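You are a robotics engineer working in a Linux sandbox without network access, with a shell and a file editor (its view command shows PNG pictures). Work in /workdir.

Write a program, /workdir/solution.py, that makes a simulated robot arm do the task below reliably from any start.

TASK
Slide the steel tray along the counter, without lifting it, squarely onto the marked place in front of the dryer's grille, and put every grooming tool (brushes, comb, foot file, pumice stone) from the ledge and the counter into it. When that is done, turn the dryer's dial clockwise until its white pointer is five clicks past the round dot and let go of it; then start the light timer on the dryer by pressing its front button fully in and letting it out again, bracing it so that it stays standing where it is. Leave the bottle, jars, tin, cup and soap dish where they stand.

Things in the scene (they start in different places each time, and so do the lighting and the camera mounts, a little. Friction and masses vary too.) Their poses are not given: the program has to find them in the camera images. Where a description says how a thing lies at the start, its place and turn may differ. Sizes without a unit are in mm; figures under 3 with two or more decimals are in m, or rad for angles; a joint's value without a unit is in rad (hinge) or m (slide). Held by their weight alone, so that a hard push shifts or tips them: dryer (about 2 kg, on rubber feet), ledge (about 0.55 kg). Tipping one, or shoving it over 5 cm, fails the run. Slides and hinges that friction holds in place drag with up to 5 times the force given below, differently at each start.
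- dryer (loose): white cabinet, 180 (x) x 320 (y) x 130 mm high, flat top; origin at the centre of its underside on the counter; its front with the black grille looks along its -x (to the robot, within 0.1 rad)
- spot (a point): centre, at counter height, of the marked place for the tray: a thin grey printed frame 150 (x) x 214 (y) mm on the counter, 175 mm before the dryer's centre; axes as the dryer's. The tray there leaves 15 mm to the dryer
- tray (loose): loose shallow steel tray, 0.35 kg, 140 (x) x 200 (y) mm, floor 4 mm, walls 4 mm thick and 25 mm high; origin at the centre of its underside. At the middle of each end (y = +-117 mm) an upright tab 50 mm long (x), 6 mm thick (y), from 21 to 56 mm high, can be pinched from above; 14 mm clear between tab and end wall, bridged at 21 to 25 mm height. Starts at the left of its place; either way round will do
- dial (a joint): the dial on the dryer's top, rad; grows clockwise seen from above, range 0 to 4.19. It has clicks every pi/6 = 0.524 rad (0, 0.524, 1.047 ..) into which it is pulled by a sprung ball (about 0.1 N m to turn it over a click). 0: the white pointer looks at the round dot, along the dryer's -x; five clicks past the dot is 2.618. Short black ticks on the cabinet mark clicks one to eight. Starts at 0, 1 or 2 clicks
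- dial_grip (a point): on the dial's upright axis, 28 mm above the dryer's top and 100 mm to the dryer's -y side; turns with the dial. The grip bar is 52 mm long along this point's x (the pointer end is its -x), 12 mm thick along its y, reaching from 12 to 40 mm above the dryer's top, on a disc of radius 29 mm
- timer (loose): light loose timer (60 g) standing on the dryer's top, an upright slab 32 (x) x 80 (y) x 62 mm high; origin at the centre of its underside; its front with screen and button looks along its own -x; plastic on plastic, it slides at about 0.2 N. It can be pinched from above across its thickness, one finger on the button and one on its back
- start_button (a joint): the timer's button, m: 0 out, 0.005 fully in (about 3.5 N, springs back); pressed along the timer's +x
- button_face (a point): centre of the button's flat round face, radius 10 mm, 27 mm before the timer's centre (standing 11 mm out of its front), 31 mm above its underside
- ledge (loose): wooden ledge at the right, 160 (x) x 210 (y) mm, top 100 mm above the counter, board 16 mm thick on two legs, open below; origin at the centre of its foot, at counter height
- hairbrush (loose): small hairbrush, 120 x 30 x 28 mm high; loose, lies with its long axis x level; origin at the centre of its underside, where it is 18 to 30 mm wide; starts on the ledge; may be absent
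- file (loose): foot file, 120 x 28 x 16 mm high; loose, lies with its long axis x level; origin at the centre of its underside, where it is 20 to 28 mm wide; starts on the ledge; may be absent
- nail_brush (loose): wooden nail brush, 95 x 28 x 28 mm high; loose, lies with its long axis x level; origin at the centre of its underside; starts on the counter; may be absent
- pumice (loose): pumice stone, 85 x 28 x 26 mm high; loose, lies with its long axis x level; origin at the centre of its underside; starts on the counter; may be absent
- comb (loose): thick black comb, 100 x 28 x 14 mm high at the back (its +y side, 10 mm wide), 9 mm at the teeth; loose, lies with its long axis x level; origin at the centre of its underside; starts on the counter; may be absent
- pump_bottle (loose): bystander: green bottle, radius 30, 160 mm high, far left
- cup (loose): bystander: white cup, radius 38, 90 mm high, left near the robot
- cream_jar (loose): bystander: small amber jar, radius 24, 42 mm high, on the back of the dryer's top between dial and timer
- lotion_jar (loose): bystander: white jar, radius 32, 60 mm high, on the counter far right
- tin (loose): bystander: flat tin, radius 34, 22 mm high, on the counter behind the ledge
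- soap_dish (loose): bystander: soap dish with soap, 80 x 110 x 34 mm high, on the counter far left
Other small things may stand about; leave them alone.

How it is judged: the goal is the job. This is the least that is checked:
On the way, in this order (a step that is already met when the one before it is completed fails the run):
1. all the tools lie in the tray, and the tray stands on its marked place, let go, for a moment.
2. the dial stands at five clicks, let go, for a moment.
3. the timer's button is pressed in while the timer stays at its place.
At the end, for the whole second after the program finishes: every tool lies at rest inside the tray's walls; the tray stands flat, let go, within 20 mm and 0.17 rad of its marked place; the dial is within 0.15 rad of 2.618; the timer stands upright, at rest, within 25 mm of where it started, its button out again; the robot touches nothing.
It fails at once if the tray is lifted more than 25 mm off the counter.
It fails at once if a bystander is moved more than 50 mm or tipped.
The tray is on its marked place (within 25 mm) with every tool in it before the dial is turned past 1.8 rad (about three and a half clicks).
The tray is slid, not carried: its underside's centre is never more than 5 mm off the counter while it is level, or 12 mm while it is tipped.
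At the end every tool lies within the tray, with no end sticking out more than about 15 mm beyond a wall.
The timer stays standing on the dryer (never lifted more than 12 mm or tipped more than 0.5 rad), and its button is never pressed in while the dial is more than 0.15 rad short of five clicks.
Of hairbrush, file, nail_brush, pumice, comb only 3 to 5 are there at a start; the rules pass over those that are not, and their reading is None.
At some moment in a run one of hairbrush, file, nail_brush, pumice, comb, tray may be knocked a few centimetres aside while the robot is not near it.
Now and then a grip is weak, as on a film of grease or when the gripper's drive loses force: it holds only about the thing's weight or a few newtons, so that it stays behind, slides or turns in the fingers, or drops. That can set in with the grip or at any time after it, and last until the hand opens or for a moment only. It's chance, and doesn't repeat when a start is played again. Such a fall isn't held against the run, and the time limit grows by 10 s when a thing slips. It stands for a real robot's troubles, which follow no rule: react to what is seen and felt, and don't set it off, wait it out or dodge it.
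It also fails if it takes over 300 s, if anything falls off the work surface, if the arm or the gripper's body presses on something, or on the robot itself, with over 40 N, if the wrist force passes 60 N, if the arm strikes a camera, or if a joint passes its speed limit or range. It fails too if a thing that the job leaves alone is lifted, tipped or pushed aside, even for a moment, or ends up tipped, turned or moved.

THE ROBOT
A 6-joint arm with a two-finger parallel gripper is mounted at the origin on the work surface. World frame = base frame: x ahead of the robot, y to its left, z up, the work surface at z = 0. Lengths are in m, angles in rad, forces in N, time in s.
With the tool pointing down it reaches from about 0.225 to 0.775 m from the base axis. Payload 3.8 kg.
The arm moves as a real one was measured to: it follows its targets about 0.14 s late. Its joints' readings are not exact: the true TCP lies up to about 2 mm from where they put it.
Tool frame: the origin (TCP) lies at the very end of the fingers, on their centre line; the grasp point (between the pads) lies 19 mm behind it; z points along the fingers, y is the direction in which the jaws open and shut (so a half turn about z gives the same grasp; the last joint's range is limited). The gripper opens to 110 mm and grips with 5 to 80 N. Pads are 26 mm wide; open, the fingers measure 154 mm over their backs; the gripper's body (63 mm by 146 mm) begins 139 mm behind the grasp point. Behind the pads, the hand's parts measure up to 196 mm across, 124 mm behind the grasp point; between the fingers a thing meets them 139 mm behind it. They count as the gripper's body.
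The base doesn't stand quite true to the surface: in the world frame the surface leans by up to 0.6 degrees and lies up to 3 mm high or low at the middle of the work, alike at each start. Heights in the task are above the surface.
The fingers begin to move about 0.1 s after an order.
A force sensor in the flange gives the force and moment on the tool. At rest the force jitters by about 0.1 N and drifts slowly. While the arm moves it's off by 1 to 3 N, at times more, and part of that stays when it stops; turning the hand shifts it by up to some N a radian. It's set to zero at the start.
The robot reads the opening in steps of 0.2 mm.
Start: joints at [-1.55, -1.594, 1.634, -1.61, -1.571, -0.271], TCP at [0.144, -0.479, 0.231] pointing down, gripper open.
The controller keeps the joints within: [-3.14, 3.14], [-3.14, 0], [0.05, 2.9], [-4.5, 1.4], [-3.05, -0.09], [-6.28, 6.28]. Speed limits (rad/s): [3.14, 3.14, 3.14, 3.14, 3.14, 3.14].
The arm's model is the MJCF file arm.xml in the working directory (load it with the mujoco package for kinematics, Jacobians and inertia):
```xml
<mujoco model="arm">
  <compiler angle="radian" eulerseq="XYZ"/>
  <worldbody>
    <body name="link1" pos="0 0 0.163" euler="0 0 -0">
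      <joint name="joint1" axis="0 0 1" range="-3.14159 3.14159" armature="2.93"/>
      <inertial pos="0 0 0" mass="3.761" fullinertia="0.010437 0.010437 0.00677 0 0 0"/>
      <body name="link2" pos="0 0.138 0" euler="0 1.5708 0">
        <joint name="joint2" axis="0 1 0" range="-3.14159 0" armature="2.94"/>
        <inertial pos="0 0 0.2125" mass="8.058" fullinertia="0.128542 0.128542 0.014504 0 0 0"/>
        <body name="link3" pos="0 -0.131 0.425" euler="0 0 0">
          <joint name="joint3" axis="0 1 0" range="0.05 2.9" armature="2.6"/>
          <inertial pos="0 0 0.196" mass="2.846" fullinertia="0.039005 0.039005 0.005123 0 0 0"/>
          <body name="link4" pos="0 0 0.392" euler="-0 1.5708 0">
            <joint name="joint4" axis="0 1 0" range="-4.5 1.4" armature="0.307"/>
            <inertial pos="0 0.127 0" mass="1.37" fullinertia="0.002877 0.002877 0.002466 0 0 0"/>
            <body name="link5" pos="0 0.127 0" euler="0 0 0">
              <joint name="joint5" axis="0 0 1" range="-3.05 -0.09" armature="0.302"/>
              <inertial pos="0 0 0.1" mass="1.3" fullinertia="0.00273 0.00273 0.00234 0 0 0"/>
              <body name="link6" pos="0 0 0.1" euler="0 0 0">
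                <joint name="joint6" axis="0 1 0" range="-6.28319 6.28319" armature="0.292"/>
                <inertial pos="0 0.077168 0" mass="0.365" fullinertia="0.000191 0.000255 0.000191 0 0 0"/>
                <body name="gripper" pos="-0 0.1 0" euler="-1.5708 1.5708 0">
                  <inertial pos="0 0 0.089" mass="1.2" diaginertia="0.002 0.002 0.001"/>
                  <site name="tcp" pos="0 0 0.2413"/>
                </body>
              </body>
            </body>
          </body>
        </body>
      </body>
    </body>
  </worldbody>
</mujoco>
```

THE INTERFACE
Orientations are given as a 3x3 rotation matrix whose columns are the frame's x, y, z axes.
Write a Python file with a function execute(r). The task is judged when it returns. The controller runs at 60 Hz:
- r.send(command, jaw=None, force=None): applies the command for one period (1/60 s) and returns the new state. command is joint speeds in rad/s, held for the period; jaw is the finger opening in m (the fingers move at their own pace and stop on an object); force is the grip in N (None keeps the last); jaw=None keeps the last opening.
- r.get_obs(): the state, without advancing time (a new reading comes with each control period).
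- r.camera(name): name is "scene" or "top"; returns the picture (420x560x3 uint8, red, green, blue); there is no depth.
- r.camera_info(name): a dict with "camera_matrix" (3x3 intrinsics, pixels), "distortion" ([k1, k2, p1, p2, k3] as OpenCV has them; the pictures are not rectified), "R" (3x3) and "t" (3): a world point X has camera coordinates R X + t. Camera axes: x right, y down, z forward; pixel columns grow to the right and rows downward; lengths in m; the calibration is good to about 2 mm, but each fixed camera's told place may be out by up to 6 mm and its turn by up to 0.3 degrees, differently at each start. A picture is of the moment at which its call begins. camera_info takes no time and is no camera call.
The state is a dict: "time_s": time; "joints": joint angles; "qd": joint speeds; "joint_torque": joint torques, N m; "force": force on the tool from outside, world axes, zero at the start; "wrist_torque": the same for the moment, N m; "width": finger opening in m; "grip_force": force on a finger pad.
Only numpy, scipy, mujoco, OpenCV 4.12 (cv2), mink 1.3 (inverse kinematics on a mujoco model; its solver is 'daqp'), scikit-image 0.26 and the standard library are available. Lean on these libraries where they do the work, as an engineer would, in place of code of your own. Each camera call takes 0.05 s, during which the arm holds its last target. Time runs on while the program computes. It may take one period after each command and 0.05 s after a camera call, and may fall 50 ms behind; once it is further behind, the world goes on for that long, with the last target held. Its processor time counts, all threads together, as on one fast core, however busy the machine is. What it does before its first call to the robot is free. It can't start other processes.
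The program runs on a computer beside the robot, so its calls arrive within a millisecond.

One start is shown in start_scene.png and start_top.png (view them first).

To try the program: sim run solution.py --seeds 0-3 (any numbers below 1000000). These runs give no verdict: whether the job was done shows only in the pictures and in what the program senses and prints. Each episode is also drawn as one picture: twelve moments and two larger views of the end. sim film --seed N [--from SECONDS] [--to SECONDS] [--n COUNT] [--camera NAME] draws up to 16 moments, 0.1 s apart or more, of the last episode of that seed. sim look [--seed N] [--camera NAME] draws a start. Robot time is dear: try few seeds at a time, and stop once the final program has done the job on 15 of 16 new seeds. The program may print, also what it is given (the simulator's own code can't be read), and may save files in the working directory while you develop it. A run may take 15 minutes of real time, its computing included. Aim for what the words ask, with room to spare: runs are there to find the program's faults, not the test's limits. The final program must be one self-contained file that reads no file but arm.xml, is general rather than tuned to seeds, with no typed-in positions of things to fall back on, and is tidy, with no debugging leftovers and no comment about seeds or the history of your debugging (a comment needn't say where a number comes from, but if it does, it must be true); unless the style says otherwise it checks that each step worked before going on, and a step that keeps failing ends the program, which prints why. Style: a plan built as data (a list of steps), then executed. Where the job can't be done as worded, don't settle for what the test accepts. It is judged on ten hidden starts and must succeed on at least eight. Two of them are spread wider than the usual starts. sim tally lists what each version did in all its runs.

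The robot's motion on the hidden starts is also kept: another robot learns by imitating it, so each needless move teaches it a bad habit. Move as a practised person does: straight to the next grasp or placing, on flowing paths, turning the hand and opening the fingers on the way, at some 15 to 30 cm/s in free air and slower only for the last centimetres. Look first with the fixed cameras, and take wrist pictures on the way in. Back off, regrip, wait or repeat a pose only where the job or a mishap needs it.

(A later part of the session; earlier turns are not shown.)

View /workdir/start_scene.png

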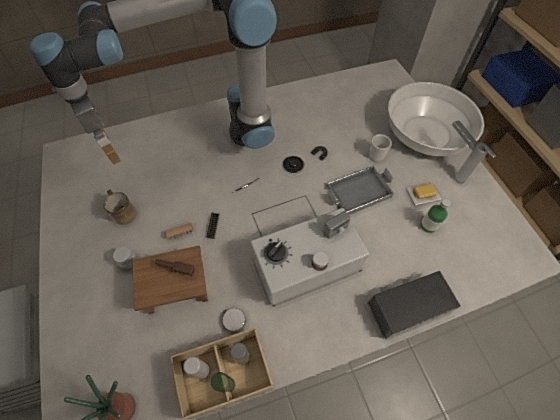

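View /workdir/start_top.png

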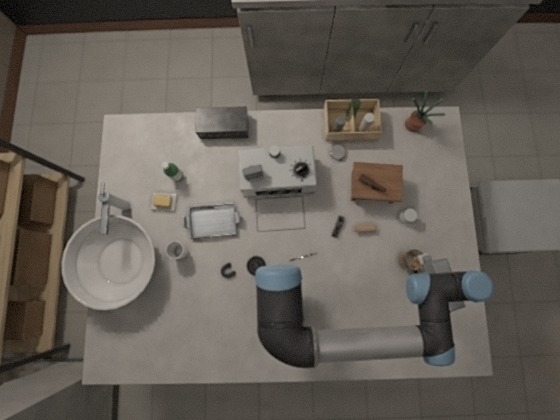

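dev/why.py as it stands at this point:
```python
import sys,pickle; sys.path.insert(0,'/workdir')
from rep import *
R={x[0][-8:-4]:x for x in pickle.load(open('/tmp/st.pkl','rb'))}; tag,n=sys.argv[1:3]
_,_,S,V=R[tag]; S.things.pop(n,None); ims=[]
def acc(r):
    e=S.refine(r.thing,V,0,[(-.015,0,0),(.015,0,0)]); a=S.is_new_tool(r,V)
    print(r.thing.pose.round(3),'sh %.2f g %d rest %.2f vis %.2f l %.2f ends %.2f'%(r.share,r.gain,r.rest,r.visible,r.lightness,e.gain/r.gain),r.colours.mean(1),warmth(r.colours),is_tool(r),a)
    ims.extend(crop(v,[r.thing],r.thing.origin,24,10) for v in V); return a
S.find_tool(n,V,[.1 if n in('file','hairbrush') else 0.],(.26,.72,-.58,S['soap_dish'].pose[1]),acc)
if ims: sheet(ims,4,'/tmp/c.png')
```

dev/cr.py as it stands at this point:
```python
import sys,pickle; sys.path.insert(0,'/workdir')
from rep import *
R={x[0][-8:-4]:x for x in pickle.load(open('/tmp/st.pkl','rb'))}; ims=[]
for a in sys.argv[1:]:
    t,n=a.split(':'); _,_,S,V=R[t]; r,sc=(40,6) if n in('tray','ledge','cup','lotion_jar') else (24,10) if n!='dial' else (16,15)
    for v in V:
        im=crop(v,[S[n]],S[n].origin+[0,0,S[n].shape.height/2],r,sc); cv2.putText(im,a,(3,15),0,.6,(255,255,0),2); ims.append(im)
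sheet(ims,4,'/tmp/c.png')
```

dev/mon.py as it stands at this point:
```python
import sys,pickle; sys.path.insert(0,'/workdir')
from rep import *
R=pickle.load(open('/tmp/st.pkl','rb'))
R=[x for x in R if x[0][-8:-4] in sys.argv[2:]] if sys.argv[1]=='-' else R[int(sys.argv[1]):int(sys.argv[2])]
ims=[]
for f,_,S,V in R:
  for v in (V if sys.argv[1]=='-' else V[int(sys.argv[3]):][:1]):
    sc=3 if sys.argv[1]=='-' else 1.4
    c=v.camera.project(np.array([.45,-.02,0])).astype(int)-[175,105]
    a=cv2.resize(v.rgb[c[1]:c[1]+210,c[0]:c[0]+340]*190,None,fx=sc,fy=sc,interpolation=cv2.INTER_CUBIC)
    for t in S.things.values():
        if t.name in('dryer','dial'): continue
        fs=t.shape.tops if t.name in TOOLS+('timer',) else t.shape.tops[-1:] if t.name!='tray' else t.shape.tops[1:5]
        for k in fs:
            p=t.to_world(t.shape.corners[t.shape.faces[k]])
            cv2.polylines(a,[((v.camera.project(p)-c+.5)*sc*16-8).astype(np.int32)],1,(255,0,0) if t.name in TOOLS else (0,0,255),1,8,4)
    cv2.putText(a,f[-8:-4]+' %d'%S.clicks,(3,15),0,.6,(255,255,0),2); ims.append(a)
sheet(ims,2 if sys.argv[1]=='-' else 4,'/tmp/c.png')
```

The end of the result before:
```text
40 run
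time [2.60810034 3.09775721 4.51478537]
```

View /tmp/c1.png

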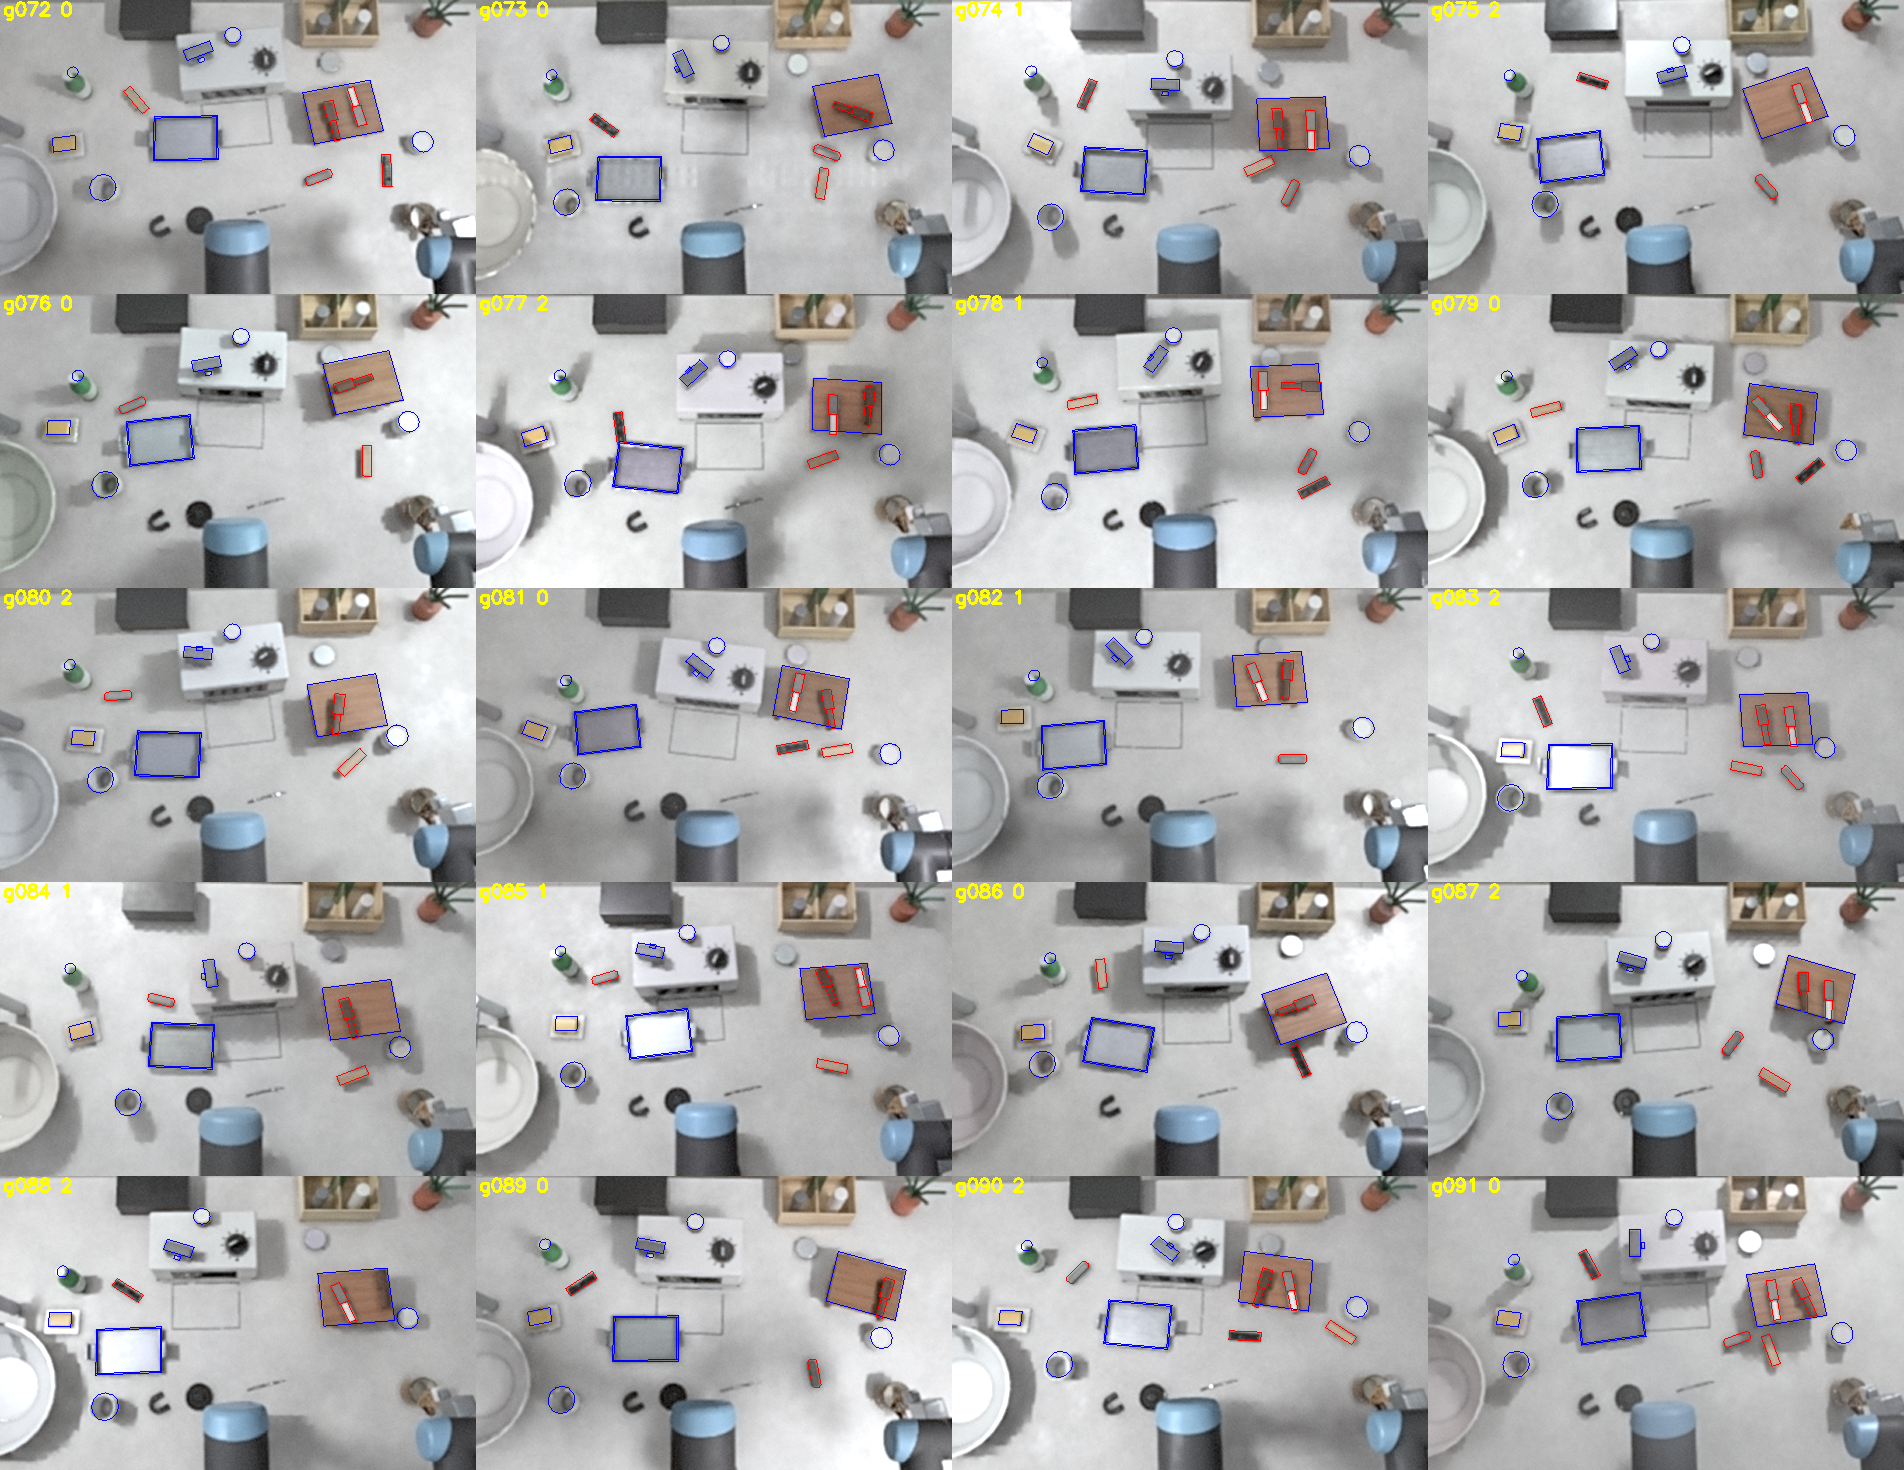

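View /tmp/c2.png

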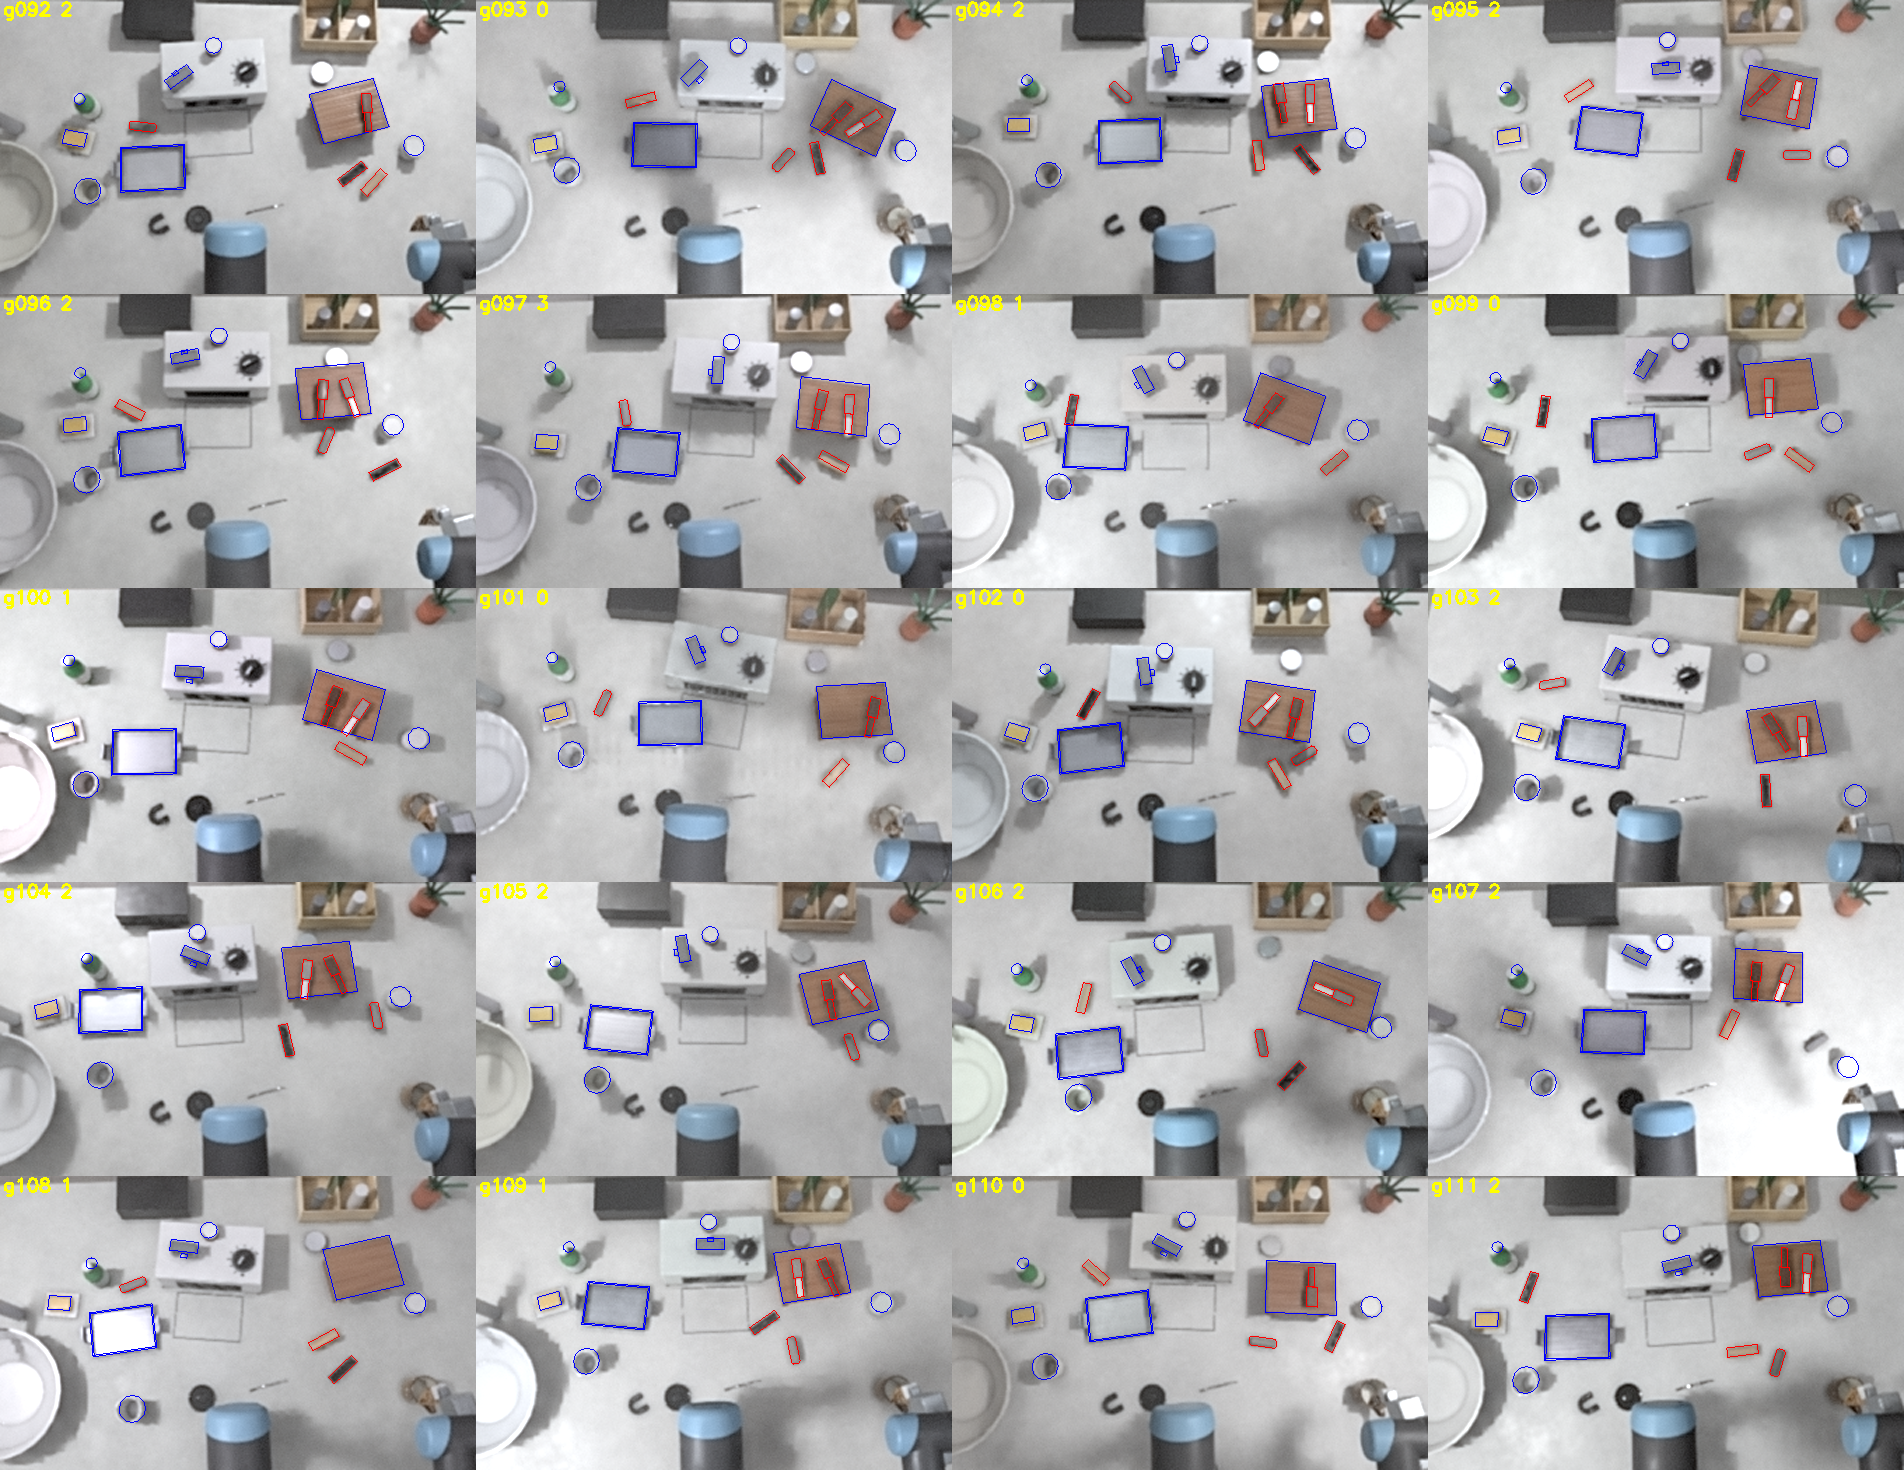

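```bash
cd /workdir && export OPENBLAS_NUM_THREADS=1 OMP_NUM_THREADS=1; python dev/why.py g088 hairbrush; cp /tmp/c.png /tmp/w1.png; python dev/why.py g107 pumice; cp /tmp/c.png /tmp/w2.png; python dev/cr.py g097:dial g088:ledge; python - <<'E'
import cv2,numpy as np
cv2.imwrite('/tmp/c.png',np.vstack([cv2.imread(f)[:480] for f in('/tmp/w1.png','/tmp/w2.png','/tmp/c.png')]))
E
python dev/mon.py - g097 >/dev/null 2>&1 && cp /tmp/c.png /tmp/c5.png; python - <<'E'
import cv2,numpy as np,subprocess
subprocess.run('python dev/cr.py g097:dial g088:ledge',shell=True)
cv2.imwrite('/tmp/c.png',np.vstack([cv2.imread(f)[:480] for f in('/tmp/w1.png','/tmp/w2.png','/tmp/c.png')]))
E
```

View /tmp/c.png

View /tmp/c5.png

```text
[ 0.529 -0.427  6.37 ] sh 0.14 g 309 rest 1.02 vis 1.00 l 0.58 ends 0.28 [0.39951965 0.44876283] [0.19177683 0.13015703] False False
[ 0.497 -0.446  6.826] sh -0.02 g -25 rest 0.89 vis 0.77 l 1.37 ends 4.31 [0.797009   0.42173206] [0.0100424  0.15367646] False False
[ 0.586 -0.413  3.457] sh 0.16 g 382 rest 1.10 vis 1.00 l 0.72 ends 0.90 [0.74658065 0.44157653] [0.04981334 0.14070742] False False
[ 0.391 -0.471  2.119] sh 0.59 g 2379 rest 1.19 vis 1.00 l 0.56 ends 0.62 [0.88957308] [-0.00508438] False False
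```

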